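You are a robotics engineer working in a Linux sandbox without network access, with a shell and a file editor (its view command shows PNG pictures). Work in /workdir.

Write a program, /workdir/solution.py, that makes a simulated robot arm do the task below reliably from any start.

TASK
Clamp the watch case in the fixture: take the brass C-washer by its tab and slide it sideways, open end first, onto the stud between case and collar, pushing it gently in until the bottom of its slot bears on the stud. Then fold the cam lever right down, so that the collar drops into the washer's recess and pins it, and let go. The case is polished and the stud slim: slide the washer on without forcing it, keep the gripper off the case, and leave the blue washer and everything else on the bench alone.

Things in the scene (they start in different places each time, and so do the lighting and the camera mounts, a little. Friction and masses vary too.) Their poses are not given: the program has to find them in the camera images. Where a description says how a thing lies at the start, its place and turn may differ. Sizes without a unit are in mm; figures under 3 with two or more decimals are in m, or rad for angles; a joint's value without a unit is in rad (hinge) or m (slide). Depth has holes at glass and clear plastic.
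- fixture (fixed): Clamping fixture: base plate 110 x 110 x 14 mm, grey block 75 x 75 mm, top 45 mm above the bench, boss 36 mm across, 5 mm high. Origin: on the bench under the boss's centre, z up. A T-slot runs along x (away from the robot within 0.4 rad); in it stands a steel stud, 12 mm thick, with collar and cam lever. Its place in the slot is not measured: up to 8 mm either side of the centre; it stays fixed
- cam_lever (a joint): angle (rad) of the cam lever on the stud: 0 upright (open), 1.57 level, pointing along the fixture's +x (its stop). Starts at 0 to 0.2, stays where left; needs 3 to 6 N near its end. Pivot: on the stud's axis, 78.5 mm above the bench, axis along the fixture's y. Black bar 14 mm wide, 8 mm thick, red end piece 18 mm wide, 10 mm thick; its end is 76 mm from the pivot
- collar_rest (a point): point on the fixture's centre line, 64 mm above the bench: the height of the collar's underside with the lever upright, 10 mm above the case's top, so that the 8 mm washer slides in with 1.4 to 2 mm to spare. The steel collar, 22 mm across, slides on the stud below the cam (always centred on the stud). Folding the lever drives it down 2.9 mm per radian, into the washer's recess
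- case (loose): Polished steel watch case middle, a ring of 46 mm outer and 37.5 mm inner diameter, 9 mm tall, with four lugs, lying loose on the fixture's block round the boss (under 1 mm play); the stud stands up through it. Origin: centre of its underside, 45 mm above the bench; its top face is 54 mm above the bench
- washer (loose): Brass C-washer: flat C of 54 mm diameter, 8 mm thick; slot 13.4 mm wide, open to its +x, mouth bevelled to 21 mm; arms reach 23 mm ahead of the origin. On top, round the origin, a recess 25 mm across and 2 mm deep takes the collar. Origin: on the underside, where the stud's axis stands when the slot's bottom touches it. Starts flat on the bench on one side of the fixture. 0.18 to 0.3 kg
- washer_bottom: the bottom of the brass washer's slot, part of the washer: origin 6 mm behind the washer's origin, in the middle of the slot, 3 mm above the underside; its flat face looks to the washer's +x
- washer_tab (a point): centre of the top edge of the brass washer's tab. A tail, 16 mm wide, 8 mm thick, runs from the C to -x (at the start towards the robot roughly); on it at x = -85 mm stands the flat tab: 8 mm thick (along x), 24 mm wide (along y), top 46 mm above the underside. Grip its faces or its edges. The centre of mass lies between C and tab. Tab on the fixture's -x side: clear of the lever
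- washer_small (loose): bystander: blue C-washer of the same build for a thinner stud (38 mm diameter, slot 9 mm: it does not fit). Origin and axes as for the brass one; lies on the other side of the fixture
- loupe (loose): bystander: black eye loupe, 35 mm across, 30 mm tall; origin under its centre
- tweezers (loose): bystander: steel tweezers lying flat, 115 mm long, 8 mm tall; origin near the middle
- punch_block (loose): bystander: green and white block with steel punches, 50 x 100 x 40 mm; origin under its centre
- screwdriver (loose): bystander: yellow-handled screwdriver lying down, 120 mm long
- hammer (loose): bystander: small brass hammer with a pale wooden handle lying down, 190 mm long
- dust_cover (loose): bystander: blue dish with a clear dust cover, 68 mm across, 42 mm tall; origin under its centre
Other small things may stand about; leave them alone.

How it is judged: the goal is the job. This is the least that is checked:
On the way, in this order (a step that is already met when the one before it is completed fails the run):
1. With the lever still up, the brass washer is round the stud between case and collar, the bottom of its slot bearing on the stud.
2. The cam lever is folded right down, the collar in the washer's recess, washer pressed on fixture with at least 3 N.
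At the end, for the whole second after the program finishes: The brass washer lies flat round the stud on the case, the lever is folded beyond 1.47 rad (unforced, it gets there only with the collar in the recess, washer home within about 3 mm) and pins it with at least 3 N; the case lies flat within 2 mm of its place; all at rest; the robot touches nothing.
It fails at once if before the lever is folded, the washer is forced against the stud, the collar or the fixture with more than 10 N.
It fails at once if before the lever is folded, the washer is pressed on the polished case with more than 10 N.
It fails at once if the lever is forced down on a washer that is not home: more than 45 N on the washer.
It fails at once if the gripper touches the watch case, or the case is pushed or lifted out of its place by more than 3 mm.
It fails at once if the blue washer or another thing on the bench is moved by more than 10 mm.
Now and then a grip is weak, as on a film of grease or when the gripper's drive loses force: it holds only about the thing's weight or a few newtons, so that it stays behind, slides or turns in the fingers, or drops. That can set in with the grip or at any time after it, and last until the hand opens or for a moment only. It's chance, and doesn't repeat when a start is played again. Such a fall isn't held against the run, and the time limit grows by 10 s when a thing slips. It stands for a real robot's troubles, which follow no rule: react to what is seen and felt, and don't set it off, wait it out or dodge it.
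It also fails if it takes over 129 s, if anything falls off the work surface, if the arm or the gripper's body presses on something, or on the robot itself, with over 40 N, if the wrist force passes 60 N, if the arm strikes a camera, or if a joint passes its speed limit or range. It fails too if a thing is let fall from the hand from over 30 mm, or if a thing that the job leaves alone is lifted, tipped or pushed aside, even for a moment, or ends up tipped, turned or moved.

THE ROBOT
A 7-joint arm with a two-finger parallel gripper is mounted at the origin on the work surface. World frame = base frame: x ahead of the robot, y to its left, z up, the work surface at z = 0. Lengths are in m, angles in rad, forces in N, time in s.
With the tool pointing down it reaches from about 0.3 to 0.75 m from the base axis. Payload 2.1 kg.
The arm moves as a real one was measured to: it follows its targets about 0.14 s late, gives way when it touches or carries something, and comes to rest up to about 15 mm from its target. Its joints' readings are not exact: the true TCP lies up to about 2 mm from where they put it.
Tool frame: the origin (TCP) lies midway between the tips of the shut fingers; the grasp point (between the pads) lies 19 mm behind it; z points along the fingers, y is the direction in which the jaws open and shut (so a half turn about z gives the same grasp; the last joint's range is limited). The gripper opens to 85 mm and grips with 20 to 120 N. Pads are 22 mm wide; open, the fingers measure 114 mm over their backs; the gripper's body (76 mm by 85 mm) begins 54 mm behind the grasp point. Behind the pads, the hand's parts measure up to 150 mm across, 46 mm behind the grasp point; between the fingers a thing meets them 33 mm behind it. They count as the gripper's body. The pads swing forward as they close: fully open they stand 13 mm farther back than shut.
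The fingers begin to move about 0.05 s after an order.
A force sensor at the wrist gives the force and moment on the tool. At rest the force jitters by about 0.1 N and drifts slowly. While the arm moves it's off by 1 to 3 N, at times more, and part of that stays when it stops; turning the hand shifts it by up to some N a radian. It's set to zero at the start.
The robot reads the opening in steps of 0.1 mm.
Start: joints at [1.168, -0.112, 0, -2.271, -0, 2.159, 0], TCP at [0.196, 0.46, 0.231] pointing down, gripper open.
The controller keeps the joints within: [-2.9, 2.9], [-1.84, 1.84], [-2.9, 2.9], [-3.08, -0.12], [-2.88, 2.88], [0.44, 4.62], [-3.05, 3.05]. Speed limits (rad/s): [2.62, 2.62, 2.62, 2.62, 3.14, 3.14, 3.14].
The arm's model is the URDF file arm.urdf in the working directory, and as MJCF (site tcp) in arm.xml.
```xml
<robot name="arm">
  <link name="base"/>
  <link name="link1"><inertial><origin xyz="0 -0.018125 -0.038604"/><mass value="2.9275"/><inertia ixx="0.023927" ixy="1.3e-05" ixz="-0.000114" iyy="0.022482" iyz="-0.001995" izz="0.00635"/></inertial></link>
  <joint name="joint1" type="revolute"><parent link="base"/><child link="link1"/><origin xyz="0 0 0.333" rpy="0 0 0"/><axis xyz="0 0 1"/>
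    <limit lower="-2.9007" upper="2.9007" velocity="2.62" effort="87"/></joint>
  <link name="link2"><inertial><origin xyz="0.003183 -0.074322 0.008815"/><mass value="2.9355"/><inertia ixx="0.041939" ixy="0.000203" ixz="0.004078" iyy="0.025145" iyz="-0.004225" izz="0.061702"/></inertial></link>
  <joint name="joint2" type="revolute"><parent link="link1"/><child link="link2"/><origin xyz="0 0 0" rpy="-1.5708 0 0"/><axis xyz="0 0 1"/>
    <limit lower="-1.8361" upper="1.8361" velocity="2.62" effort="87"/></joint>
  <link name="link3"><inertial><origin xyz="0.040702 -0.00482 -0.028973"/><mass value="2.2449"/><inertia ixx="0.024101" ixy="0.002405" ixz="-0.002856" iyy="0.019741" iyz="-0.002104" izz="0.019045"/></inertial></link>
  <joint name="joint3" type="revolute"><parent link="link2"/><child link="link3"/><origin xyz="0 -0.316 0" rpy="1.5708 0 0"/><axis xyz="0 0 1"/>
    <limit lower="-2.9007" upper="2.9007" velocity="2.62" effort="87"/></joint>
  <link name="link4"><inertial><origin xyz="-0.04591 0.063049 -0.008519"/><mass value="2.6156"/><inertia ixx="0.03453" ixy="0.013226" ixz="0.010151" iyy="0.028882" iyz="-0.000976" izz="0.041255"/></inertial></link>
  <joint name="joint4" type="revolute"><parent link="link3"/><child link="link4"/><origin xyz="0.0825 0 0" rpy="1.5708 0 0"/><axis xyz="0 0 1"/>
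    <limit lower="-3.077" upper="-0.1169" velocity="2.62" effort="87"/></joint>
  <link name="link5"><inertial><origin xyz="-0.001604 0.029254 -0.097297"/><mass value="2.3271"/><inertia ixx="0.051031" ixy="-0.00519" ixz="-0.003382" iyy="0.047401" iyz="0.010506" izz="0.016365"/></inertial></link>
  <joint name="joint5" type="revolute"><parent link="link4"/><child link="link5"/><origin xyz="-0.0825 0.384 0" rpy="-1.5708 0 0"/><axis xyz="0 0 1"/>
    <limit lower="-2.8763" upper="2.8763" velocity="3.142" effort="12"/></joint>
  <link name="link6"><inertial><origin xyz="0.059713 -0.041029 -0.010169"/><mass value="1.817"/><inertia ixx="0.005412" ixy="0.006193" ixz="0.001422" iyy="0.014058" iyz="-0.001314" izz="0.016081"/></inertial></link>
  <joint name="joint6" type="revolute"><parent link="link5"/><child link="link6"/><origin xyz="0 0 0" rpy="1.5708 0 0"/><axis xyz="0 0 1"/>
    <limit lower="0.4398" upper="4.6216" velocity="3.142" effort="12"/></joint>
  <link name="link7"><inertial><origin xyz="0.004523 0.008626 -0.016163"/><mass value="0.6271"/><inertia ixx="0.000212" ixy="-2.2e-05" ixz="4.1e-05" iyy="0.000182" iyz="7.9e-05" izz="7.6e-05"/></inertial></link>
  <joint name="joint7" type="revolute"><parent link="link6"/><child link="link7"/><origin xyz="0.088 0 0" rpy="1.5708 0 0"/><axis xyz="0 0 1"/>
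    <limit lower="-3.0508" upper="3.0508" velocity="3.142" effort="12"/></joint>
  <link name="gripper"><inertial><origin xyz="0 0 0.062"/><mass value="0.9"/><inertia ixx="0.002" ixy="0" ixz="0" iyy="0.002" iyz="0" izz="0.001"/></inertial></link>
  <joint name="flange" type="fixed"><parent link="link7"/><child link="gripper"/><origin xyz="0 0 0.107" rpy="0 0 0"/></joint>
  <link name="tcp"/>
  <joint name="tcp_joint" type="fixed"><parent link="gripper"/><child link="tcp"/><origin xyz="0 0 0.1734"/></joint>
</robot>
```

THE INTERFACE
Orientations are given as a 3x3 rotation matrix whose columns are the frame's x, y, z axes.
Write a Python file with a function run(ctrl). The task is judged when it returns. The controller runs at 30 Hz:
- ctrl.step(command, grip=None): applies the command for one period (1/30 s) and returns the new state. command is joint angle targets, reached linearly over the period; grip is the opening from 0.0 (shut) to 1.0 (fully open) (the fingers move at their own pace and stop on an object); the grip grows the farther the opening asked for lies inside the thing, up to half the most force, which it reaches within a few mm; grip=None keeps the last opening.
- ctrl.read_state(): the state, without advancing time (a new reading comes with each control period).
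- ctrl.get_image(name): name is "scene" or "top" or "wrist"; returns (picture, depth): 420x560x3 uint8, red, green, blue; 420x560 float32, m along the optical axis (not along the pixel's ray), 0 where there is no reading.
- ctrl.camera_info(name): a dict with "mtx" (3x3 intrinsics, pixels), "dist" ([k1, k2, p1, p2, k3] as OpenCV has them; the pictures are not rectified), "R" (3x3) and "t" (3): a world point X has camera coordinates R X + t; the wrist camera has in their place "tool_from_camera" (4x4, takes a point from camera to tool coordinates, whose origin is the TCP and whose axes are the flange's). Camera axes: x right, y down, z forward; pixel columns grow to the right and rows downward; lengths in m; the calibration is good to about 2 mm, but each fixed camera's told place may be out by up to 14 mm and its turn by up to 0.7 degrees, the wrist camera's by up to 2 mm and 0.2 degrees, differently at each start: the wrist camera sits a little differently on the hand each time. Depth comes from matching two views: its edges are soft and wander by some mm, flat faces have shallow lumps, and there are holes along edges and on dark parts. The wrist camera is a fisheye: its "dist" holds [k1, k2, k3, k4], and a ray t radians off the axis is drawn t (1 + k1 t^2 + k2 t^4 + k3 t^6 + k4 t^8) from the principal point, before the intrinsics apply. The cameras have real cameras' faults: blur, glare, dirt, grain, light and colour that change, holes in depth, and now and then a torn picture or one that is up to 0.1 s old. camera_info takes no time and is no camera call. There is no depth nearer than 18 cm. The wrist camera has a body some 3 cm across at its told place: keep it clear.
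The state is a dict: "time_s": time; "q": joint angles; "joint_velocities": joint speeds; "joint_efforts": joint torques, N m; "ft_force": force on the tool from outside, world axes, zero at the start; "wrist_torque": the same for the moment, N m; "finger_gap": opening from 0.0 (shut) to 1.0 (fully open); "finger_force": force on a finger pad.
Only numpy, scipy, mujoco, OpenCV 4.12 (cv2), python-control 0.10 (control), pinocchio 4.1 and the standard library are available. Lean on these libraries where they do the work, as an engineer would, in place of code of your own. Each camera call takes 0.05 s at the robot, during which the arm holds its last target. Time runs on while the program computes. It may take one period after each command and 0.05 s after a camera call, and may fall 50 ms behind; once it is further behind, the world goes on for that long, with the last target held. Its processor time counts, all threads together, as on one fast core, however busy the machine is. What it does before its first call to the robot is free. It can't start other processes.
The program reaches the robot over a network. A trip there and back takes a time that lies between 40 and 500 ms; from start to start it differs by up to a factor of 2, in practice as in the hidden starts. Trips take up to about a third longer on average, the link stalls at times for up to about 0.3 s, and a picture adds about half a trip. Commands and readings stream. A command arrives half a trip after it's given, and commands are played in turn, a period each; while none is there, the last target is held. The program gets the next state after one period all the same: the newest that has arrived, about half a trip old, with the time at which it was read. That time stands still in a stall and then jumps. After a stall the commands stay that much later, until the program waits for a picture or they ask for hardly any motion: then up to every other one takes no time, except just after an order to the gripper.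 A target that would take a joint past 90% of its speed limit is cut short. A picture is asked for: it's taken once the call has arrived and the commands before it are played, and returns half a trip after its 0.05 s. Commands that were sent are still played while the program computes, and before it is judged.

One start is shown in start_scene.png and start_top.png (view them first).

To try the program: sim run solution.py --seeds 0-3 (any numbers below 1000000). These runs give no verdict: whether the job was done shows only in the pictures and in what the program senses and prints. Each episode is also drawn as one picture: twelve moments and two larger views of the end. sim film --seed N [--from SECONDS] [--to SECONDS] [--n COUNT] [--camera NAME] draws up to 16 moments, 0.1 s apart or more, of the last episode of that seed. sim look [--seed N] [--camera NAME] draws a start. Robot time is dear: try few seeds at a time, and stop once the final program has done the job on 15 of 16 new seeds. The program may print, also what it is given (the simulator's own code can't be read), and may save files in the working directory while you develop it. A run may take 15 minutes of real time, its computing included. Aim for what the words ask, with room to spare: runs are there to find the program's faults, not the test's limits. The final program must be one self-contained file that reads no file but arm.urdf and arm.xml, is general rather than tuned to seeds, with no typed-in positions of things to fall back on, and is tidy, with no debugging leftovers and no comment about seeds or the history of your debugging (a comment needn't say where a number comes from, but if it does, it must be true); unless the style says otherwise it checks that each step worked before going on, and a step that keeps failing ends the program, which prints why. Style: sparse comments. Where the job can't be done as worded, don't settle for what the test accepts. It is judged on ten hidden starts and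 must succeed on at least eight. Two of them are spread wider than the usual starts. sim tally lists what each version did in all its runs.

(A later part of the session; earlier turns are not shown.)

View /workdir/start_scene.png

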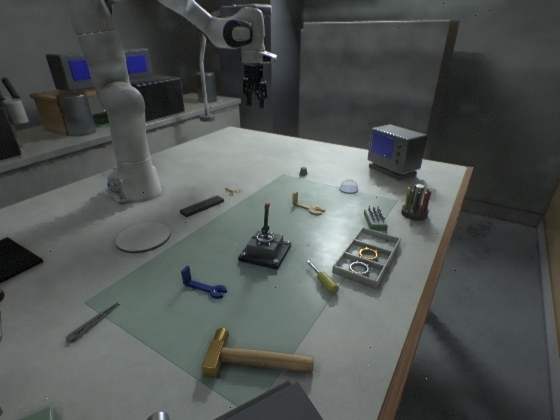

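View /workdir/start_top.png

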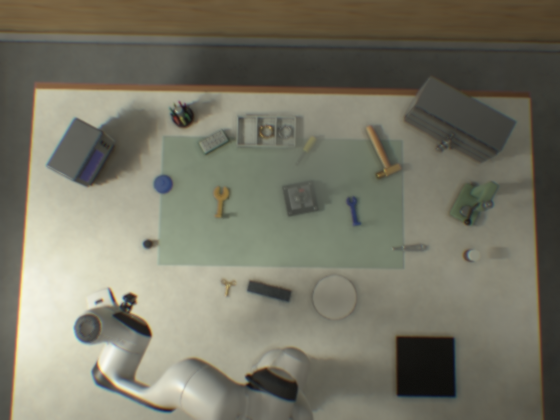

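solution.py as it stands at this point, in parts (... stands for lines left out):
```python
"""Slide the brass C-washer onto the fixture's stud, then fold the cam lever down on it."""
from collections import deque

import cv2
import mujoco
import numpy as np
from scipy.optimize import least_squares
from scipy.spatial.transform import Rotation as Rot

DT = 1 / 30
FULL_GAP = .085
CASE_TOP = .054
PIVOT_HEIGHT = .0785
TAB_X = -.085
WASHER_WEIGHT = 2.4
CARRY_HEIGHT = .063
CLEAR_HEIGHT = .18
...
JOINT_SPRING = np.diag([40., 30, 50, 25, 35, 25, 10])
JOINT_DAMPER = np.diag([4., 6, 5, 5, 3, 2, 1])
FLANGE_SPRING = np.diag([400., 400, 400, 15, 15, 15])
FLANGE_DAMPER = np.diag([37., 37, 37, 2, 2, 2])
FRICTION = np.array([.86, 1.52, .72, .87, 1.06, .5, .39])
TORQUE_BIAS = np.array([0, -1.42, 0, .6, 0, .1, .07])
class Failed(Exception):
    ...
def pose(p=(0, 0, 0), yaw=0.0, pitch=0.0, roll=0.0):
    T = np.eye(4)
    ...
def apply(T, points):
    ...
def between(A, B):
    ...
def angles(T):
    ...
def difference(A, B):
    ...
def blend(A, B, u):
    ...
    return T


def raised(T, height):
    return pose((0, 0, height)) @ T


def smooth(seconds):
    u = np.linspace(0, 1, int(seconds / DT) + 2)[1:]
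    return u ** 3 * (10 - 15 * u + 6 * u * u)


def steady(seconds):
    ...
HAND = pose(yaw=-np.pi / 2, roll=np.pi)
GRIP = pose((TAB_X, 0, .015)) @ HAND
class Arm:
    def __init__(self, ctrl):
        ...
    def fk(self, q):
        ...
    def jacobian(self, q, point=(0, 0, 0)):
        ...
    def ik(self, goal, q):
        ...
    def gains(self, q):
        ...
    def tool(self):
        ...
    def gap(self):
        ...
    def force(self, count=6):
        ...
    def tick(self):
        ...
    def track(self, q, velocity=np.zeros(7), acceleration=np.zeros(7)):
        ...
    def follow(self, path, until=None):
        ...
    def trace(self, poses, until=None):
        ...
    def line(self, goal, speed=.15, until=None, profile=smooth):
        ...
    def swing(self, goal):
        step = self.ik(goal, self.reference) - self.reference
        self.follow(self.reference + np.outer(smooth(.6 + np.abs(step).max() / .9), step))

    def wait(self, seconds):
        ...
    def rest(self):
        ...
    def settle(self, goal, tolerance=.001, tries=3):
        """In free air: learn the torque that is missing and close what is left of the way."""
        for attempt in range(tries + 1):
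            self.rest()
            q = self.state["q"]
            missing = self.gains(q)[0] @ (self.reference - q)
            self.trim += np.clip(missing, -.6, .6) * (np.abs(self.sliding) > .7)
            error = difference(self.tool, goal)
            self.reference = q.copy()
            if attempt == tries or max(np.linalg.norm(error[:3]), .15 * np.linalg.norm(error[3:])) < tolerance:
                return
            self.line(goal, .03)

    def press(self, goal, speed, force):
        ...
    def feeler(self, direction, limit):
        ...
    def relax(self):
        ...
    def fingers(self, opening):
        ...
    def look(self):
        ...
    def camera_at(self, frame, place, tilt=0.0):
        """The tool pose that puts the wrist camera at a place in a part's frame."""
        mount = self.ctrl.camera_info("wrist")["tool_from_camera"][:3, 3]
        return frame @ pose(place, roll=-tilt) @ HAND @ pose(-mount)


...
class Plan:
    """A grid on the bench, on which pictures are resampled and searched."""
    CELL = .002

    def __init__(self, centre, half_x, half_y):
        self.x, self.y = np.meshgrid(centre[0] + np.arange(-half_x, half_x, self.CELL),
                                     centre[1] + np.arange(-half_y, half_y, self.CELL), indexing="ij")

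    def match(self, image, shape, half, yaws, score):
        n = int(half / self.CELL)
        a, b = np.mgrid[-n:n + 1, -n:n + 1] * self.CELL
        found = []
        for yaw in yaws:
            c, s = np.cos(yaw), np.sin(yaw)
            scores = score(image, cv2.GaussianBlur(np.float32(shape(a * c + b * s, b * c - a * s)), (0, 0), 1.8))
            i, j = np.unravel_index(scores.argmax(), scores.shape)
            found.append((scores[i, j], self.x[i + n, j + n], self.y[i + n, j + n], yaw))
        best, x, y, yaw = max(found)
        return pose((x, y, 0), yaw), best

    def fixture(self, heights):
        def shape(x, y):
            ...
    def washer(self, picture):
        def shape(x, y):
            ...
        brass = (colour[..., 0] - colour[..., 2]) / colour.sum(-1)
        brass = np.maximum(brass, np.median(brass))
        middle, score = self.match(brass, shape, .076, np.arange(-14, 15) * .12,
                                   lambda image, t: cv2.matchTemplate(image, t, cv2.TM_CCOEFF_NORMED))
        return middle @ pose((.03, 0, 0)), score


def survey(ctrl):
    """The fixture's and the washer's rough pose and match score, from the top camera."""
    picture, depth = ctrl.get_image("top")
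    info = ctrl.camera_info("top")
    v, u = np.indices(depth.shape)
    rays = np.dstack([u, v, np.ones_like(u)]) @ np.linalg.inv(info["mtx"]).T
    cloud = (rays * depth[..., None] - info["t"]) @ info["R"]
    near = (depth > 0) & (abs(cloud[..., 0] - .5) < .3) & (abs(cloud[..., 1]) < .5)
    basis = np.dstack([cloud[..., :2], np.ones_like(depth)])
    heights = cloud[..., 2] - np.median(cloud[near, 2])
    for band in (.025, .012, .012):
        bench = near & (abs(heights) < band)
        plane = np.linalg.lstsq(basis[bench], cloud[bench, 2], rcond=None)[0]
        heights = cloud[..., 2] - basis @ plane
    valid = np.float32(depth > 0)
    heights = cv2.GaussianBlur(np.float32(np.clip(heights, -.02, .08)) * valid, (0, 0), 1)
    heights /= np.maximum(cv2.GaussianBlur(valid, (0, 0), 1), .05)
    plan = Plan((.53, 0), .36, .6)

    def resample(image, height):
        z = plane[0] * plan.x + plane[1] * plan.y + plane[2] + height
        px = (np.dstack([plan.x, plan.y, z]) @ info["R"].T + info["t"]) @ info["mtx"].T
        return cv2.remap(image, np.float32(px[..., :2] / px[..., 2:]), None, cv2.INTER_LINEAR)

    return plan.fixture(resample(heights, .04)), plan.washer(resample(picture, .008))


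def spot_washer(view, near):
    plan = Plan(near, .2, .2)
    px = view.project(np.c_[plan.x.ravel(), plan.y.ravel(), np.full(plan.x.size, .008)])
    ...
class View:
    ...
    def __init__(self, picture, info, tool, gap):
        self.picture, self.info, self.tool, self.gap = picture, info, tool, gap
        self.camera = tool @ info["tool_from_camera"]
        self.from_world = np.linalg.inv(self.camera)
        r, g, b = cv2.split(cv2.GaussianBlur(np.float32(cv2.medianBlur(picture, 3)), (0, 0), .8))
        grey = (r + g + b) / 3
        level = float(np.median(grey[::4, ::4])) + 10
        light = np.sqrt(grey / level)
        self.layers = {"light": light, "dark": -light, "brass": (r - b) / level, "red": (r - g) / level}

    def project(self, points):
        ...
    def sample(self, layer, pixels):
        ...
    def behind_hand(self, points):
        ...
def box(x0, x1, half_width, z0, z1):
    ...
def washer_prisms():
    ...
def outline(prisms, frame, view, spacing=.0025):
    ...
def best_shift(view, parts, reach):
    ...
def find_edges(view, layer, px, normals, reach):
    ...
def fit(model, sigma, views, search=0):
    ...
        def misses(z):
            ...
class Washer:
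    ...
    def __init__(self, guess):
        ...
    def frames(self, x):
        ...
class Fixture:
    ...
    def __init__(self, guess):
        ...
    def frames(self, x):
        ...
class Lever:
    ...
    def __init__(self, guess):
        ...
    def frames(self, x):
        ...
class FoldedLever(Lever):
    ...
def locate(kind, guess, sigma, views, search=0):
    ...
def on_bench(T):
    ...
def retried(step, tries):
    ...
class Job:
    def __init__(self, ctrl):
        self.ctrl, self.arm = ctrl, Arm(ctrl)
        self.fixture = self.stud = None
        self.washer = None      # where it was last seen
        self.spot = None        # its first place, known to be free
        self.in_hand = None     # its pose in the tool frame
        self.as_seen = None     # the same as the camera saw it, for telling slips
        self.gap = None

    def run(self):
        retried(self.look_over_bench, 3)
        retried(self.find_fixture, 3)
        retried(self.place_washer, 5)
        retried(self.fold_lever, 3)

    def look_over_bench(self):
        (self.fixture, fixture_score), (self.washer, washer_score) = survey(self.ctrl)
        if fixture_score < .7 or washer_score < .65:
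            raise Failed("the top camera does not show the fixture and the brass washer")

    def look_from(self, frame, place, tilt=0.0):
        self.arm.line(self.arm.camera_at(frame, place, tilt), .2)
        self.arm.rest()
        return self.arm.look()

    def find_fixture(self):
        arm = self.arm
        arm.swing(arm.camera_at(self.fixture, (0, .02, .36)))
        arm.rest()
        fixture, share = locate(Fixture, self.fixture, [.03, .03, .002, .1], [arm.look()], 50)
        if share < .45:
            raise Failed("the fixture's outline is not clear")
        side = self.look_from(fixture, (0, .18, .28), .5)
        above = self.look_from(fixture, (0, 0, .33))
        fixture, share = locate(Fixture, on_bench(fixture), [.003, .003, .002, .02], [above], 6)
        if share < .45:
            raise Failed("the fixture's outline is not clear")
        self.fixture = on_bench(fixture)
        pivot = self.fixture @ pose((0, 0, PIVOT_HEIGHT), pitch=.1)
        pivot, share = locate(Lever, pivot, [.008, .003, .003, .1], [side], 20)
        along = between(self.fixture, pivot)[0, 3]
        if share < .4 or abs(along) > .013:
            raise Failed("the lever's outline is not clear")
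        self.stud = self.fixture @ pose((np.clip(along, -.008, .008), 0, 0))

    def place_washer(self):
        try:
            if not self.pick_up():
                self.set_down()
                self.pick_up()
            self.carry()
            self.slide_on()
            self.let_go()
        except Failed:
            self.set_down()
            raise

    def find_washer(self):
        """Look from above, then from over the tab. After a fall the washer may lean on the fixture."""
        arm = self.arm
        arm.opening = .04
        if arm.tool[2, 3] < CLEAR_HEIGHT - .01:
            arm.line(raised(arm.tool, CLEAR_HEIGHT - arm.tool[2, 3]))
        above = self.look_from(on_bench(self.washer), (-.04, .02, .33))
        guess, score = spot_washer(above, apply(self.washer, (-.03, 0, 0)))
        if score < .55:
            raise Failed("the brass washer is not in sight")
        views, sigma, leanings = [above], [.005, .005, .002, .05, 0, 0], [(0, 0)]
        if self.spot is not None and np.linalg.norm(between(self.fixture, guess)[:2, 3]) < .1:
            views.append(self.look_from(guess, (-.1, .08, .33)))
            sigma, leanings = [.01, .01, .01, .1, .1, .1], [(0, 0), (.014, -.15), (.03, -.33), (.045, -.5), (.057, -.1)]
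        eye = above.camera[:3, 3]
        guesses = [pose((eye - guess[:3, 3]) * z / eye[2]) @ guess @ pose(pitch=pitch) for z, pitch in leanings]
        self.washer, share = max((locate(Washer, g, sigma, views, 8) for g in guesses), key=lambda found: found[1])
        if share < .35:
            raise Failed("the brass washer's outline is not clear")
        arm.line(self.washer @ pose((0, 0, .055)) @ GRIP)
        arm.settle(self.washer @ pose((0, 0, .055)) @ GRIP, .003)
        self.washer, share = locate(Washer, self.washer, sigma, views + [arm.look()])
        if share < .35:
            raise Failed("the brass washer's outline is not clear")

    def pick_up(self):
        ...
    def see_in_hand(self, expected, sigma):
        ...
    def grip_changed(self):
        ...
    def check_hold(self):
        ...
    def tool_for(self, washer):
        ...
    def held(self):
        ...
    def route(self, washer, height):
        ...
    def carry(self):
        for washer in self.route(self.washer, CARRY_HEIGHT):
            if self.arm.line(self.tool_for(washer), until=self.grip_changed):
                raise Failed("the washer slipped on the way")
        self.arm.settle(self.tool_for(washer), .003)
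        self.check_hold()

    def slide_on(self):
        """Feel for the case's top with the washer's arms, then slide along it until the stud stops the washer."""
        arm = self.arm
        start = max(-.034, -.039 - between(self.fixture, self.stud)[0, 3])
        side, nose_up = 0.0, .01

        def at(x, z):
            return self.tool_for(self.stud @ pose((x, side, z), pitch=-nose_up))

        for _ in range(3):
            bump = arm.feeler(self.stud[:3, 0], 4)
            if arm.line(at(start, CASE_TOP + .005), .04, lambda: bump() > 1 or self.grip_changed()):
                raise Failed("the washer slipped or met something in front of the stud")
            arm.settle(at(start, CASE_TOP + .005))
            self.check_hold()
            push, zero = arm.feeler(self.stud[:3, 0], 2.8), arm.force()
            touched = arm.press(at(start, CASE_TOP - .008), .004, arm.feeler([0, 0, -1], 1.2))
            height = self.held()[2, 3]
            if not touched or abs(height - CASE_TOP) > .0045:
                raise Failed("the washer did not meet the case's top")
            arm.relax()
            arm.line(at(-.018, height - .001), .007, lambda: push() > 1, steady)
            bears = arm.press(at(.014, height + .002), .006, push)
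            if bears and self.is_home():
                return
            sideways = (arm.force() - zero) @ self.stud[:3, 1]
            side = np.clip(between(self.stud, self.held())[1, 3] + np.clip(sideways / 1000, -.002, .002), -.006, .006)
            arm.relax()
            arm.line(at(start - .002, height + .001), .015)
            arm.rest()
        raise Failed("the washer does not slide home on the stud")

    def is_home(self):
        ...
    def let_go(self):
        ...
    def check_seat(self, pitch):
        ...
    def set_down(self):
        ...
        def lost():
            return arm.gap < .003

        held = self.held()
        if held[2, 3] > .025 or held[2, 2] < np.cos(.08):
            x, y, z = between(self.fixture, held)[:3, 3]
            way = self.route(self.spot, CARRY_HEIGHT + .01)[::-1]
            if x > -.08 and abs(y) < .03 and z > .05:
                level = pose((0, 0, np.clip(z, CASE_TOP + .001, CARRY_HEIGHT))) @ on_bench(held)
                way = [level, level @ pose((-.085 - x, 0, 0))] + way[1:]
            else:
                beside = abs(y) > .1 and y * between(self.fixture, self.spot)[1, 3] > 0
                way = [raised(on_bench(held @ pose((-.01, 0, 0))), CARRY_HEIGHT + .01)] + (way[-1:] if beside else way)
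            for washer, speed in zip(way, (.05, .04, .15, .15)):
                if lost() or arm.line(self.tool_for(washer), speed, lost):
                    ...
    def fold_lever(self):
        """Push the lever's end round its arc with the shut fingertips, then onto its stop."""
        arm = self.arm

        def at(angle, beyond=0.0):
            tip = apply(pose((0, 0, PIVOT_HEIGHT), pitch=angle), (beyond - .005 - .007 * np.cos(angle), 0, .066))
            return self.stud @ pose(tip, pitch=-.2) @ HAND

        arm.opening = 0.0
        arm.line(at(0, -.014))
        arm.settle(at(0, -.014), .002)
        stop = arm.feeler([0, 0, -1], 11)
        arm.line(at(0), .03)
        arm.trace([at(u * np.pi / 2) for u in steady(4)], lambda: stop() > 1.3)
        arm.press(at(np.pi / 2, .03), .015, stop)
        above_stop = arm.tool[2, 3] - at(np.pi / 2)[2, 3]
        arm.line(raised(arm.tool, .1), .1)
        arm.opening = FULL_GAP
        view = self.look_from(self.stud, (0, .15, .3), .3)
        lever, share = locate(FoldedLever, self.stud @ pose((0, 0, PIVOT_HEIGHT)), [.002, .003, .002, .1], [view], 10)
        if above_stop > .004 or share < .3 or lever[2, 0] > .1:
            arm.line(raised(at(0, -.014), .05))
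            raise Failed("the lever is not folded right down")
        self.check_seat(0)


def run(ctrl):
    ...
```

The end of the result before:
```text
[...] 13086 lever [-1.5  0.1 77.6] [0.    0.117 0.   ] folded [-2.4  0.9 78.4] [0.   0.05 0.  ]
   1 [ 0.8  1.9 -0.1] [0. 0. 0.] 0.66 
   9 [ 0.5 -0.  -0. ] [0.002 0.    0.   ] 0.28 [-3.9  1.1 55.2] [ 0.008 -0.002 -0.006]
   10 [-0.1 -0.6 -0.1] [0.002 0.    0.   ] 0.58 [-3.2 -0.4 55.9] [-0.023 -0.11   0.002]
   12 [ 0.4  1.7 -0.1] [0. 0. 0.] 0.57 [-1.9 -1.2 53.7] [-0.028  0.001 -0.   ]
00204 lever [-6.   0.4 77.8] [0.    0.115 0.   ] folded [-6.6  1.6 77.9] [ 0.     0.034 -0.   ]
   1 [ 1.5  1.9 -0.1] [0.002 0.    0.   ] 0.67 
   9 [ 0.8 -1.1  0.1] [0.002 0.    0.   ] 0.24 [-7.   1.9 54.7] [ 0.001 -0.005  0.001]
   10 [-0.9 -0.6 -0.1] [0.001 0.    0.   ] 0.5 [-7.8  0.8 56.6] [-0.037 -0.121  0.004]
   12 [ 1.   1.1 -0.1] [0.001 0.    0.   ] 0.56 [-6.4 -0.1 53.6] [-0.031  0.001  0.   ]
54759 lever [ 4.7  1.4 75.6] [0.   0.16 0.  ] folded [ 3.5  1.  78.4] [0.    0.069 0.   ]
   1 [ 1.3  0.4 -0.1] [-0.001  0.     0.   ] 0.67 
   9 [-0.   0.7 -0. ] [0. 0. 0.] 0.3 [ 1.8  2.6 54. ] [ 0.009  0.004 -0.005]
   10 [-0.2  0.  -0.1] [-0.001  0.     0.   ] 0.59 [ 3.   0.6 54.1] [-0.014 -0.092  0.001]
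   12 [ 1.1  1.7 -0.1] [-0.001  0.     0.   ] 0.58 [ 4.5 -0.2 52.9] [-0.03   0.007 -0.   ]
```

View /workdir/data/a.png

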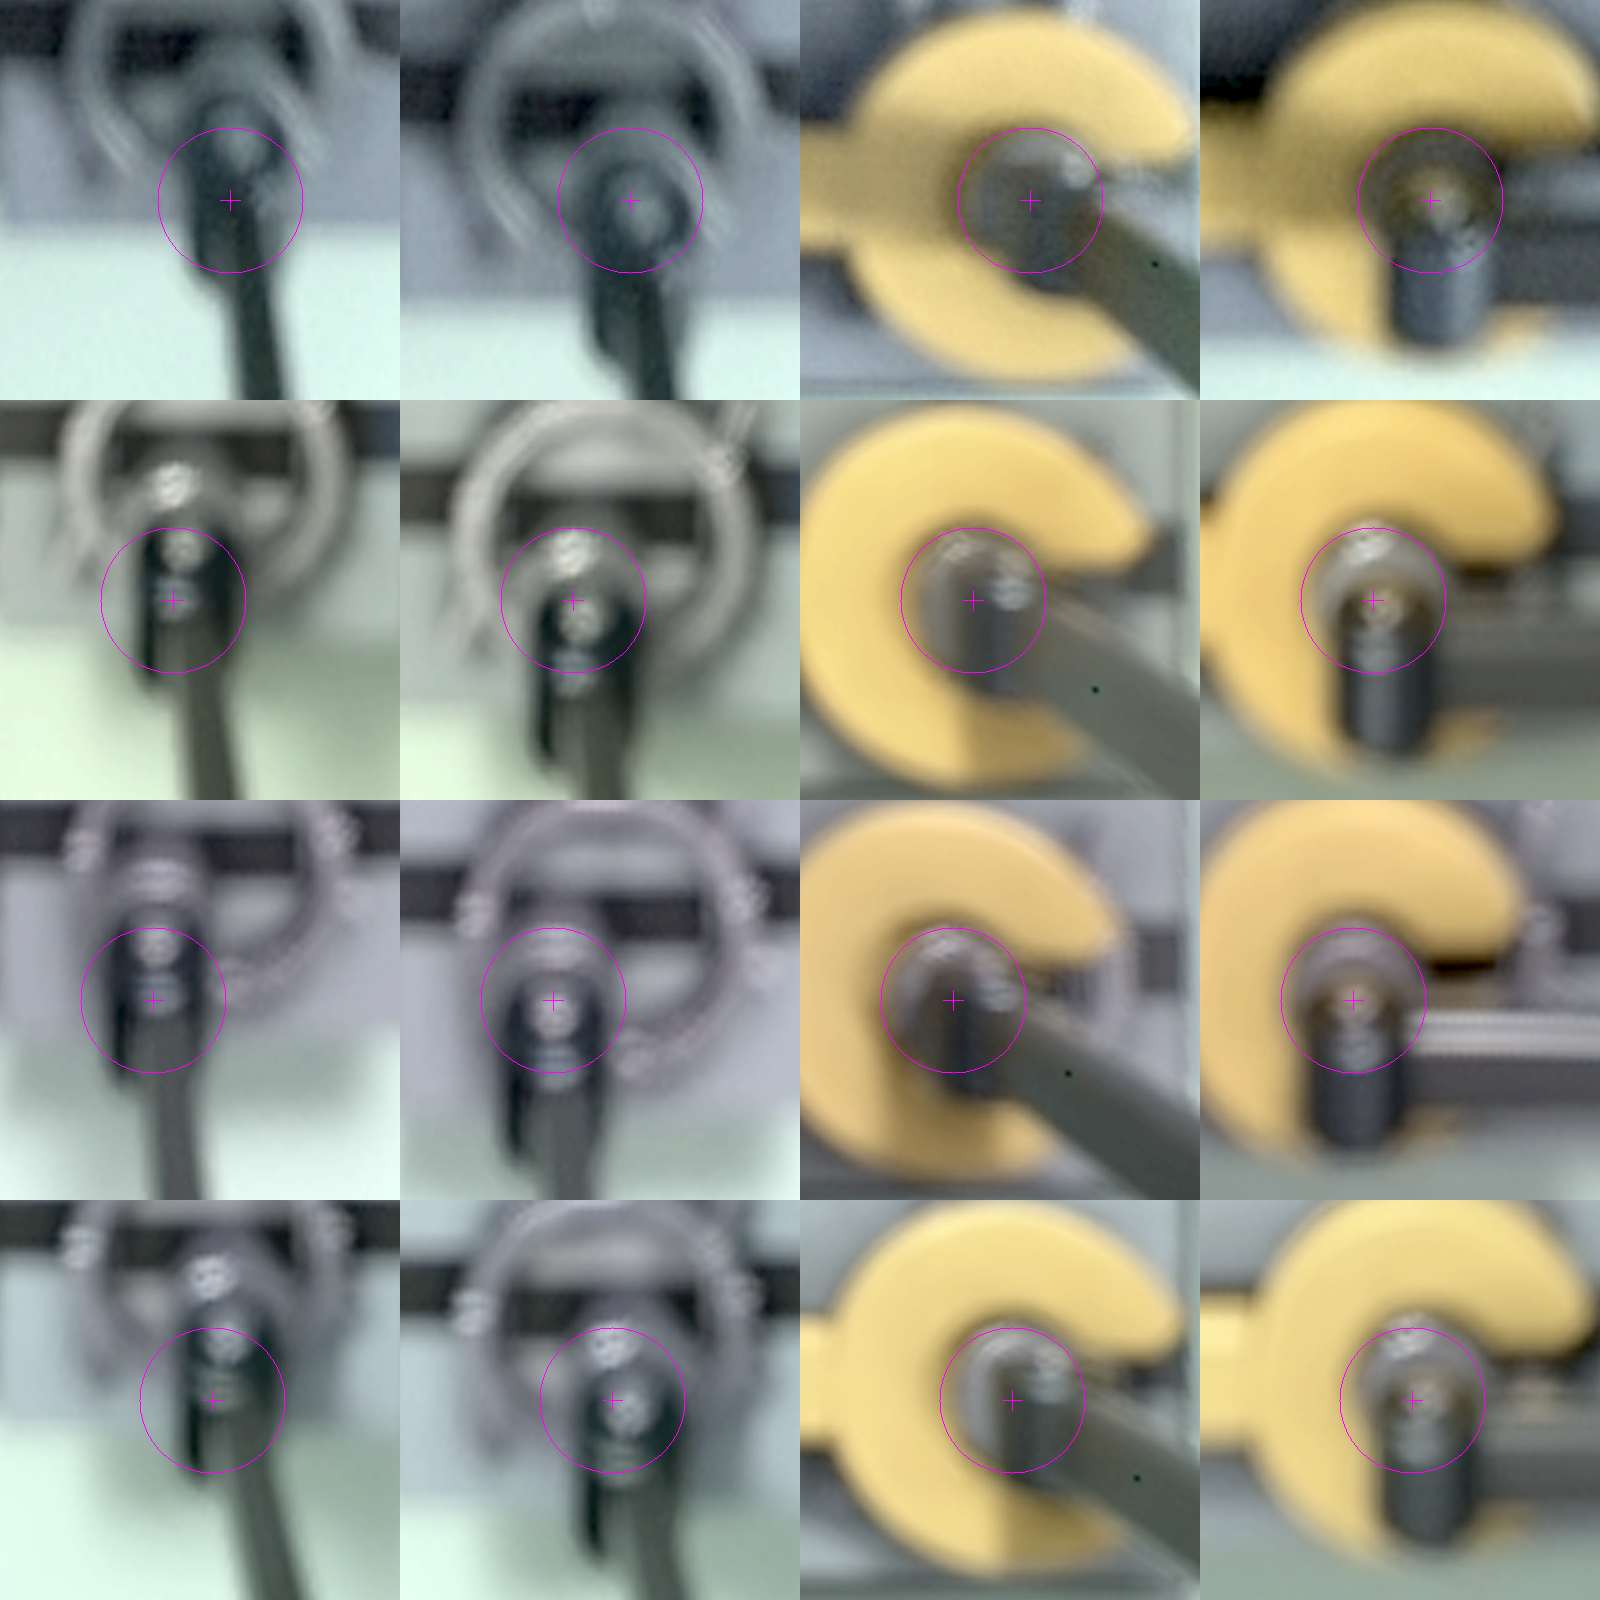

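```bash
cd /workdir; python - <<'E'
s=open('solution.py').read()
def rep(a,b):
    global s
    assert s.count(a)==1,a
    s=s.replace(a,b)
def section(a,b,new):
    global s
    i=s.index(a); j=s.index(b,i) if b else len(s); s=s[:i]+new+s[j:]
section("    def match(self","def survey",'''    def match(self, half, yaws, score):
        """The pose at which `score(x, y)`, given a window's points in the part's frame, is highest."""
        n = int(half / self.CELL)
        a, b = np.mgrid[-n:n + 1, -n:n + 1] * self.CELL
        found = []
        for yaw in yaws:
            c, s = np.cos(yaw), np.sin(yaw)
            scores = score(a * c + b * s, b * c - a * s)
            i, j = np.unravel_index(scores.argmax(), scores.shape)
            found.append((scores[i, j], self.x[i + n, j + n], self.y[i + n, j + n], yaw))
        best, x, y, yaw = max(found)
        return pose((x, y, 0), yaw), best

    def fixture(self, picture, heights):
        dark = -np.float32(picture).mean(-1)

        def score(x, y):
            r = np.maximum(abs(x), abs(y))
            relief = blurred((r < .055) * .014 + (r < .0375) * .031 + (r < .015) * .03)
            shade = blurred((r < .055) - .4 * (r < .0375))
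            misfit = cv2.matchTemplate(heights, relief, cv2.TM_SQDIFF) / np.sum(relief ** 2)
            return (1 - misfit + cv2.matchTemplate(dark, shade, cv2.TM_CCOEFF_NORMED)) / 2

        return self.match(.09, np.arange(-7, 8) * .1, score)

    def washer(self, picture):
        colour = np.float32(picture) + 4
        brass = (colour[..., 0] - colour[..., 2]) / colour.sum(-1)

        def score(x, y):
            x = x - .03
            c = (np.hypot(x, y) < .027) & (x < .023) & ~((x > -.006) & (abs(y) < .0067))
            tail = ((abs(x + .05) < .039) & (abs(y) < .008)) | ((abs(x - TAB_X) < .004) & (abs(y) < .012))
            return cv2.matchTemplate(brass, blurred(c | tail), cv2.TM_CCOEFF_NORMED)

        middle, best = self.match(.076, np.arange(-14, 15) * .12, score)
        return middle @ pose((.03, 0, 0)), best


def blurred(image, sigma=1.8):
    return cv2.GaussianBlur(np.float32(image), (0, 0), sigma)


''')
rep('''    valid = np.float32(depth > 0)
    heights = cv2.GaussianBlur(np.float32(np.clip(heights, -.02, .08)) * valid, (0, 0), 1)
    heights /= np.maximum(cv2.GaussianBlur(valid, (0, 0), 1), .05)
''','''    heights = np.clip(heights, -.02, .08)[tuple(distance_transform_edt(depth == 0, return_indices=True)[1])]
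''')
rep("    return plan.fixture(resample(heights, .04)), plan.washer(resample(picture, .008))",
"    picture = resample(picture, .01)\n    return plan.fixture(picture, resample(blurred(heights, 1), .04)), plan.washer(picture)")
rep("from scipy.optimize","from scipy.ndimage import distance_transform_edt\nfrom scipy.optimize")
rep("cv2.split(cv2.GaussianBlur(np.float32(cv2.medianBlur(picture, 3)), (0, 0), .8))","cv2.split(blurred(cv2.medianBlur(picture, 3), .8))")
rep("            self.trim += np.clip(missing, -.6, .6) * (np.abs(self.sliding) > .7)","            self.trim = np.clip(self.trim + missing * (np.abs(self.sliding) > .7), -1, 1)")
rep('''        self.follow(self.reference + np.outer(smooth(.6 + np.abs(step).max() / .9), step))''','''        self.follow(self.reference + np.outer(smooth(.6 + np.abs(step).max() / .9), step))
        self.rest()''')
rep('''        arm.swing(arm.camera_at(self.fixture, (0, .02, .36)))
        arm.rest()
''','''        arm.swing(arm.camera_at(self.fixture, (0, .02, .36)))
''')
rep('''        pivot = self.fixture @ pose((0, 0, PIVOT_HEIGHT), pitch=.1)
        pivot, share = locate(Lever, pivot, [.008, .003, .003, .1], [side], 20)
        along = between(self.fixture, pivot)[0, 3]
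''','''        base, _ = locate(Fixture, self.fixture, [.002, .002, .0005, .003], [side])
        pivot = base @ pose((0, 0, PIVOT_HEIGHT), pitch=.1)
        pivot, share = locate(Lever, pivot, [.008, .003, .003, .1], [side], 20)
        along = between(base, pivot)[0, 3]
''')
rep('''        self.gap = None

''','''        self.gap = None
        self.parking = self.arm.tool

''')
rep('''        retried(self.look_over_bench, 3)
        retried(self.find_fixture, 3)
''','''        retried(self.find_fixture, 4)
''')
section("    def look_over_bench","    def look_from",'''    def look_over_bench(self):
        if np.linalg.norm(difference(self.arm.tool, self.parking)[:3]) > .05:
            self.arm.swing(self.parking)
        (fixture, fixture_score), (self.washer, washer_score) = survey(self.ctrl)
        if fixture_score < .55 or washer_score < .6:
            raise Failed("the top camera does not show the fixture and the brass washer")
        return fixture

''')
rep('''        arm.swing(arm.camera_at(self.fixture, (0, .02, .36)))
        fixture, share = locate(Fixture, self.fixture, [.03''','''        fixture = self.look_over_bench()
        arm.swing(arm.camera_at(fixture, (0, .02, .36)))
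        fixture, share = locate(Fixture, fixture, [.03''')
rep('''                self.set_down()
                self.pick_up()
''','''                self.set_down()
                if not self.pick_up():
                    raise Failed("the washer does not lie flat")
''')
rep('''        if score < .55:
            raise Failed("the brass washer is not in sight")''','''        if score < .55:
            self.look_over_bench()
            arm.swing(arm.camera_at(self.washer, (-.05, .02, .33)))
            raise Failed("the brass washer is not where it was last seen")''')
rep("(-.04, .02, .33))\n        guess","(-.05, .02, .33))\n        guess")
rep('''            if arm.line(at(start, CASE_TOP + .005), .04, lambda: bump() > 1 or self.grip_changed()):
                raise Failed("the washer slipped or met something in front of the stud")
            arm.settle(at(start, CASE_TOP + .005))
            self.check_hold()
''','''            if arm.line(at(start, CARRY_HEIGHT), .035, lambda: bump() > 1 or self.grip_changed()):
                raise Failed("the washer slipped or met something in front of the stud")
            self.check_hold()
            arm.line(at(start, CASE_TOP + .004), .02)
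            arm.settle(at(start, CASE_TOP + .004), tries=1)
''')
rep("bump = arm.feeler(self.stud[:3, 0], 4)","bump = arm.feeler(self.stud[:3, 0], 3)")
open('solution.py','w').write(s)
E
cat > dev/t4.py <<'E'
import pickle,glob,time
exec(open('solution.py').read())
f=lambda T:'%s %s'%((T[:3,3]*1000).round(0),angles(T)[0].round(2))
class C:
    def __init__(s,t): s.t=t
    def get_image(s,n): return s.t[0]
    def camera_info(s,n): return s.t[1]
for n in sorted(glob.glob('data/r_*')):
    o=pickle.load(open(n,'rb')); (im,d),ci=o['top'][0]; t=time.time(); (F,a),(W,b)=survey(C(((im,d),ci))); print(n,f(F),a,f(W),b,round(time.time()-t,2))
    px=lambda p:tuple(np.int32(((ci['mtx']@(ci['R']@p+ci['t']))/(ci['R']@p+ci['t'])[2])[:2]))
    d2=d.copy(); cv2.circle(d2,px(F[:3,3]+[0,0,.04]),13,0,-1); (F2,a),_=survey(C(((im,d2),ci))); print('   hole',f(F2),a)
    m=np.zeros(d.shape,np.uint8); cv2.circle(m,px(F[:3,3]+[0,0,.04]),27,1,-1); cv2.circle(m,px(apply(W,(-.03,0,0))),24,1,-1)
    (F2,a),(W2,b)=survey(C(((cv2.inpaint(im,m,3,cv2.INPAINT_TELEA),d*(m==0)),ci))); print('   runner-up',f(F2),a,f(W2),b)
class R:
    def read_state(s): return o['log'][0][4]
    def camera_info(s,n): return o['views'][0][0][1]
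arm=Arm(R())
def ok(T):
    try: q=arm.ik(T,np.array([np.arctan2(T[1,3],T[0,3]),.1,0,-2.2,0,2.3,1.57])); return '.'
    except Failed: return 'X'
for x in (.38,.4,.42,.44,.7,.73,.76,.78):
  for y,yaw in ((0,0),(.2,-.5),(-.2,.5),(.2,.4)):
    F=pose((x,y,0),yaw); print(x,y,yaw,''.join(ok(T) for T in [arm.camera_at(F,(0,.02,.36)),arm.camera_at(F,(0,.18,.28),.5),F@pose((-.085,0,.063))@GRIP,F@pose((-.085,.1,.063))@GRIP,F@pose((-.085,-.1,.063))@GRIP,F@pose((.074,0,.055),pitch=-.2)@HAND,F@pose((.074,0,.18),pitch=-.2)@HAND,arm.camera_at(F,(0,.15,.3),.3)]),end=' | ')
  print()
for x,y,yaw in ((.45,.4,-.4),(.45,.4,-.6),(.45,.4,-.8),(.7,.4,.4),(.7,.4,-.4),(.7,-.42,.4),(.7,-.42,-.4),(.42,-.4,.7)):
    W=pose((x,y,0),yaw); print(x,y,yaw,ok(arm.camera_at(W,(-.05,.02,.33))),ok(W@GRIP))
E
python dev/t4.py
```

```text
data/r_00204.pkl [528.  30.   0.] 0.1 0.9089595 [ 554. -352.    0.] 0.12 0.9685673 0.65
   hole [528.  28.   0.] 0.1 0.707471
   runner-up [ 708. -372.    0.] 0.5 0.4634548 [300. 166.   0.] -0.12 0.7214983
data/r_13086.pkl [686. -56.   0.] -0.3 0.8960061 [ 622. -246.    0.] -0.12 0.9389298 0.46
   hole [686. -56.   0.] -0.3 0.74270326
   runner-up [ 718. -314.    0.] 0.4 0.47051835 [317. 181.   0.] -0.24 0.6896952
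data/r_14504.pkl [ 554. -144.    0.] -0.4 0.9091071 [ 511. -312.    0.] -0.48 0.97963583 0.45
   hole [ 552. -144.    0.] -0.4 0.81296146
   runner-up [754. 252.   0.] -0.3 0.5207172 [309. 181.   0.] -0.24 0.72493756
data/r_54759.pkl [566. -28.   0.] -0.4 0.8856689 [552. 317.   0.] -0.36 0.9593005 0.46
   hole [564. -28.   0.] -0.3 0.7808529
   runner-up [748. 256.   0.] 0.0 0.49667823 [289. 183.   0.] -0.24 0.735838
data/r_55570.pkl [474. 132.   0.] 0.4 0.8956732 [631. 297.   0.] 0.24 0.9755056 0.44
   hole [472. 130.   0.] 0.4 0.7833606
   runner-up [742. 276.   0.] 0.5 0.45543042 [ 670. -347.    0.] -0.36 0.70074964
0.38 0 0 ..XXX... | 0.38 0.2 -0.5 ...XX... | 0.38 -0.2 0.5 ...X.... | 0.38 0.2 0.4 ..XXX... | 
0.4 0 0 ..XXX... | 0.4 0.2 -0.5 ....X... | 0.4 -0.2 0.5 ...X.... | 0.4 0.2 0.4 ..XXX... | 
0.42 0 0 ..XXX... | 0.42 0.2 -0.5 ....X... | 0.42 -0.2 0.5 ...X.... | 0.42 0.2 0.4 ..X.X... | 
0.44 0 0 ..XXX... | 0.44 0.2 -0.5 ........ | 0.44 -0.2 0.5 ........ | 0.44 0.2 0.4 ........ | 
0.7 0 0 ........ | 0.7 0.2 -0.5 .X.....X | 0.7 -0.2 0.5 ........ | 0.7 0.2 0.4 ........ | 
0.73 0 0 ........ | 0.73 0.2 -0.5 .X.....X | 0.73 -0.2 0.5 ........ | 0.73 0.2 0.4 ........ | 
0.76 0 0 ........ | 0.76 0.2 -0.5 .X....XX | 0.76 -0.2 0.5 X.....X. | 0.76 0.2 0.4 ......X. | 
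0.78 0 0 ......X. | 0.78 0.2 -0.5 .X...XXX | 0.78 -0.2 0.5 X....XX. | 0.78 0.2 0.4 X....XX. | 
0.45 0.4 -0.4 . .
0.45 0.4 -0.6 X X
0.45 0.4 -0.8 X X
0.7 0.4 0.4 . .
0.7 0.4 -0.4 . .
0.7 -0.42 0.4 X .
0.7 -0.42 -0.4 . .
0.42 -0.4 0.7 . .
```

```bash
cd /workdir; python - <<'E'
s=open('solution.py').read()
def rep(a,b,n=1):
    global s
    assert s.count(a)==n,a
    s=s.replace(a,b)
rep('''def smooth(seconds):''','''def in_reach(tool):
    """The tool pose, shifted towards or away from the base as far as the elbow needs."""
    x, y, z = apply(tool, (0, 0, -.28))
    radius = np.hypot(x, y)
    scale = np.clip(radius, .29, .088 + np.sqrt(.7 ** 2 - (z - .333) ** 2)) / radius - 1
    return pose((scale * x, scale * y, 0)) @ tool


def smooth(seconds):''')
rep("return frame @ pose(place, roll=-tilt) @ HAND @ pose(-mount)","return in_reach(frame @ pose(place, roll=-tilt) @ HAND @ pose(-mount))")
rep("arm.line(raised(arm.tool, CLEAR_HEIGHT - arm.tool[2, 3]))","arm.line(in_reach(raised(arm.tool, CLEAR_HEIGHT - arm.tool[2, 3])))")
rep("arm.line(raised(arm.tool, .1), .1)","arm.line(in_reach(raised(arm.tool, .1)), .1)")
rep('''            if self.arm.line(self.tool_for(washer), until=self.grip_changed):
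                raise Failed("the washer slipped on the way")
        self.arm.settle(self.tool_for(washer), .003)''','''            goal = in_reach(self.tool_for(washer))
            if self.arm.line(goal, until=self.grip_changed):
                raise Failed("the washer slipped on the way")
        self.arm.settle(goal, .003)''')
rep("arm.line(self.tool_for(washer), speed, lost)","arm.line(in_reach(self.tool_for(washer)), speed, lost)")
rep('''        self.washer, share = max((locate(Washer, g, sigma, views, 8) for g in guesses), key=lambda found: found[1])
        if share < .35:
            raise Failed("the brass washer's outline is not clear")
        arm.line(self.washer @ pose((0, 0, .055)) @ GRIP)
        arm.settle(self.washer @ pose((0, 0, .055)) @ GRIP, .003)
        self.washer, share = locate(Washer, self.washer, sigma, views + [arm.look()])
        if share < .35:
            raise Failed("the brass washer's outline is not clear")
''','''        washer, share = max((locate(Washer, g, sigma, views, 8) for g in guesses), key=lambda found: found[1])
        if share > .4:
            arm.line(washer @ pose((0, 0, .055)) @ GRIP)
            arm.settle(washer @ pose((0, 0, .055)) @ GRIP, .003)
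            washer, share = locate(Washer, washer, sigma, views + [arm.look()])
        if share <= .4:
            raise Failed("the brass washer's outline is not clear")
        self.washer = washer
''')
open('solution.py','w').write(s)
E
python dev/t4.py | tail -16
cat > dev/fault.py <<'E'
# dev only: weakens the grip once. FAULT=(method, delay s, opening mm, seconds or None = until the hand opens)
_st=dict(t=None,done=False,n=0)
def _hook():
    f=getattr(Job,FAULT[0])
    def g(self,*a):
        if _st['t'] is None: _st['t']=_st['n']+FAULT[1]*30
        return f(self,*a)
    setattr(Job,FAULT[0],g)
_hook()
def _step(s,q,grip=None):
    _st['n']+=1
    if _st['t'] is not None and not _st['done'] and _st['n']>=_st['t']:
        if (FAULT[3] and _st['n']>=_st['t']+FAULT[3]*30) or grip>.15: _st['done']=True
        else: grip=max(grip,FAULT[2]/85)
    return s.c.step(q,grip)
_C.step=_step
E
cat > dev/f.sh <<'E'
(cat solution.py dev/rec.py; echo "FAULT=$2"; cat dev/fault.py) > dev/fault_$1.py; sim run dev/fault_$1.py --seeds $1
E
bash dev/f.sh 5 "('carry',1.6,12,.5)"; bash dev/f.sh 6 "('carry',1.0,7.4,None)"; bash dev/f.sh 7 "('slide_on',1.5,25,.8)"
```

```text
0.38 0 0 ..XXX... | 0.38 0.2 -0.5 ...XX... | 0.38 -0.2 0.5 ...X.... | 0.38 0.2 0.4 ..XXX... | 
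0.4 0 0 ..XXX... | 0.4 0.2 -0.5 ....X... | 0.4 -0.2 0.5 ...X.... | 0.4 0.2 0.4 ..XXX... | 
0.42 0 0 ..XXX... | 0.42 0.2 -0.5 ....X... | 0.42 -0.2 0.5 ...X.... | 0.42 0.2 0.4 ..X.X... | 
0.44 0 0 ..XXX... | 0.44 0.2 -0.5 ........ | 0.44 -0.2 0.5 ........ | 0.44 0.2 0.4 ........ | 
0.7 0 0 ........ | 0.7 0.2 -0.5 ........ | 0.7 -0.2 0.5 ........ | 0.7 0.2 0.4 ........ | 
0.73 0 0 ........ | 0.73 0.2 -0.5 ........ | 0.73 -0.2 0.5 ........ | 0.73 0.2 0.4 ........ | 
0.76 0 0 ........ | 0.76 0.2 -0.5 ......X. | 0.76 -0.2 0.5 ......X. | 0.76 0.2 0.4 ......X. | 
0.78 0 0 ......X. | 0.78 0.2 -0.5 .....XX. | 0.78 -0.2 0.5 .....XX. | 0.78 0.2 0.4 .....XX. | 
0.45 0.4 -0.4 . .
0.45 0.4 -0.6 X X
0.45 0.4 -0.8 X X
0.7 0.4 0.4 . .
0.7 0.4 -0.4 . .
0.7 -0.42 0.4 . .
0.7 -0.42 -0.4 . .
0.42 -0.4 0.7 . .
seed 5: ran (74.44 s, 0.72 s of it while the program computed)
  peaks (forces smoothed over 0.04 s; joint_speed as a share of its limit): {'wrist_N': 16.36, 'joint_speed': 0.41}
  printed:
          match 0.86 [678.  88.   0.] [-0.2  0.   0. ]
          match 0.99 [ 496. -104.    0.] [-0.24  0.    0.  ]
      9.6 find_fixture [682.6  90.5   0. ] [-0.172  0.     0.   ] d=1.3 shares [0.88 0.82 0.6  0.82] a=0.09
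          match 0.98 [ 500. -106.    0.] [-0.24  0.    0.  ]
     15.0 find_washer [ 530.2 -112.1   -4.1] [-0.23  0.    0.  ] 0.97 0.92
     18.5 see_in_hand [-0.1  1.6 -0.4] [0. 0. 0.] 0.87
     20.5 see_in_hand [0.  0.2 0.1] [0.    0.    0.004] 0.75
     24.6 set_down 
    Trying again: the washer slipped on the way.
          match 0.96 [531.2  -4.1   0. ] [-0.24  0.    0.  ]
     30.2 find_washer [561.8  -9.7  -3.3] [-0.206  0.     0.   ] 0.98 0.93
     33.6 see_in_hand [-0.1  1.4 -0.2] [0.001 0.    0.   ] 0.89
     35.8 see_in_hand [0.  0.2 0.4] [0.001 0.    0.005] 0.82
     39.3 see_in_hand [0.2 0.9 2.2] [ 0.001 -0.001  0.014] 0.73
     41.9 see_in_hand [0.1 0.6 0.6] [ 0.   -0.    0.01] 0.77
     45.7 press True 1.55 [-32.2  -0.2  53.9] [-0.001 -0.015  0.003]
     53.1 press True 1.36 [-1.5 -0.9 54.5] [ 0.001  0.004 -0.004]
     53.8 is_home True seen [-0.8  1.  54.2] [ 0.008  0.008 -0.004] 0.71 fk [-1.5 -0.9 54.5] [ 0.001  0.004 -0.004]
     59.4 check_seat [ 0.7 -0.6 55.2] [-0.024 -0.102  0.002] 0.74
     68.3 press True 1.28 [62.2 -0.2 81.7] [-1.572 -0.003 -2.948]
     72.8 check_seat [ 2.  -1.1 52.9] [-0.025  0.009 -0.001] 0.71
     72.8 fold_lever [ 1.4  0.7 78.6] [-0.     0.074  0.   ] 0.74
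    The washer is home and the lever is down.
    data/r_06940.pkl
seed 5 drawn, picture: /workdir/pics/film_13_5.png
1 run
seed 6: ran (58.04 s, 0.78 s of it while the program computed)
  peaks (forces smoothed over 0.04 s; joint_speed as a share of its limit): {'wrist_N': 15.73, 'joint_speed': 0.4}
  printed:
          match 0.90 [676.  78.   0.] [-0.1  0.   0. ]
          match 0.98 [ 488. -360.    0.] [0.36 0.   0.  ]
      8.6 find_fixture [680.2  86.7   0. ] [-0.102  0.     0.   ] d=2.3 shares [0.85 0.83 0.57 0.92] a=0.05
          match 0.98 [ 488. -354.    0.] [0.36 0.   0.  ]
     14.6 find_washer [ 517.2 -342.5   -1.3] [0.378 0.    0.   ] 0.99 0.95
     17.8 see_in_hand [ 1.5 -0.4  0.4] [-0. -0.  0.] 0.86
     19.5 see_in_hand [ 0.   0.1 -0.6] [0.    0.    0.001] 0.86
     24.8 see_in_hand [0.1 0.5 0.3] [ 0.001 -0.001  0.006] 0.81
     27.2 see_in_hand [ 0.   0.3 -0.1] [ 0.    -0.     0.006] 0.78
     30.8 press True 1.26 [-32.5   0.6  53.7] [-0.001 -0.015  0.003]
     38.1 press True 1.14 [-1.2  0.1 54.3] [ 0.001  0.003 -0.003]
     38.6 is_home True seen [-0.2  0.6 55.6] [ 0.007 -0.006 -0.003] 0.59 fk [-1.2  0.1 54.3] [ 0.001  0.003 -0.003]
     43.9 check_seat [ 0.3 -0.9 56.7] [-0.019 -0.117  0.002] 0.72
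     52.6 press True 1.18 [61.7 -0.1 81.8] [-1.572 -0.003 -2.949]
     56.5 check_seat [ 1.2 -1.5 53.7] [-0.032  0.001 -0.   ] 0.72
     56.5 fold_lever [ 1.3 -0.1 78.6] [-0.     0.063 -0.   ] 0.85
    The washer is home and the lever is down.
    data/r_60887.pkl
seed 6 drawn, picture: /workdir/pics/film_14_6.png
1 run
seed 7: ran (51.15 s, 1.55 s of it while the program computed)
  peaks (forces smoothed over 0.04 s; joint_speed as a share of its limit): {'wrist_N': 3.52, 'joint_speed': 0.4}
  printed:
          match 0.92 [512.  32.   0.] [-0.2  0.   0. ]
          match 0.97 [648. 234.   0.] [-0.24  0.    0.  ]
      9.3 find_fixture [506.6  34.4   0. ] [-0.218  0.     0.   ] d=-4.2 shares [0.89 0.86 0.67 0.81] a=0.14
          match 0.97 [646. 234.   0.] [-0.24  0.    0.  ]
     14.8 find_washer [675.6 225.5  -1.5] [-0.293  0.     0.   ] 0.98 0.93
     18.2 see_in_hand [ 1.1  0.8 -0.2] [0.001 0.    0.   ] 0.94
     20.1 see_in_hand [-0.  -0.3 -0.3] [-0.     0.    -0.004] 0.91
     25.3 see_in_hand [ 0.1  0.5 -0.5] [ 0.001 -0.     0.005] 0.75
     28.9 see_in_hand FAILED the washer is not where it should be in the fingers gap 25.0 force 0
     31.2 set_down 
    Trying again: the washer is not where it should be in the fingers.
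          match 0.86 [437.6  46.2   0. ] [-0.24  0.    0.  ]
     36.2 find_washer FAILED the arm cannot reach [0.36  0.071 0.106] gap 40.0 force 0
     36.2 set_down 
    Trying again: the arm cannot reach [0.36  0.071 0.106].
          match 0.86 [437.6  46.2   0. ] [-0.24  0.    0.  ]
     40.5 find_washer FAILED the arm cannot reach [0.361 0.069 0.083] gap 40.0 force 0
     40.5 set_down 
    Trying again: the arm cannot reach [0.361 0.069 0.083].
          match 0.86 [437.6  46.2   0. ] [-0.24  0.    0.  ]
     45.1 find_washer FAILED the arm cannot reach [0.361 0.069 0.083] gap 40.0 force 0
     45.1 set_down 
    Trying again: the arm cannot reach [0.361 0.069 0.083].
          match 0.86 [437.6  46.2   0. ] [-0.24  0.    0.  ]
     49.2 find_washer FAILED the arm cannot reach [0.359 0.071 0.111] gap 40.0 force 0
     49.2 set_down 
    Stopped: the arm cannot reach [0.359 0.071 0.111].
    data/r_13306.pkl
seed 7 drawn, picture: /workdir/pics/film_15_7.png
1 run
```

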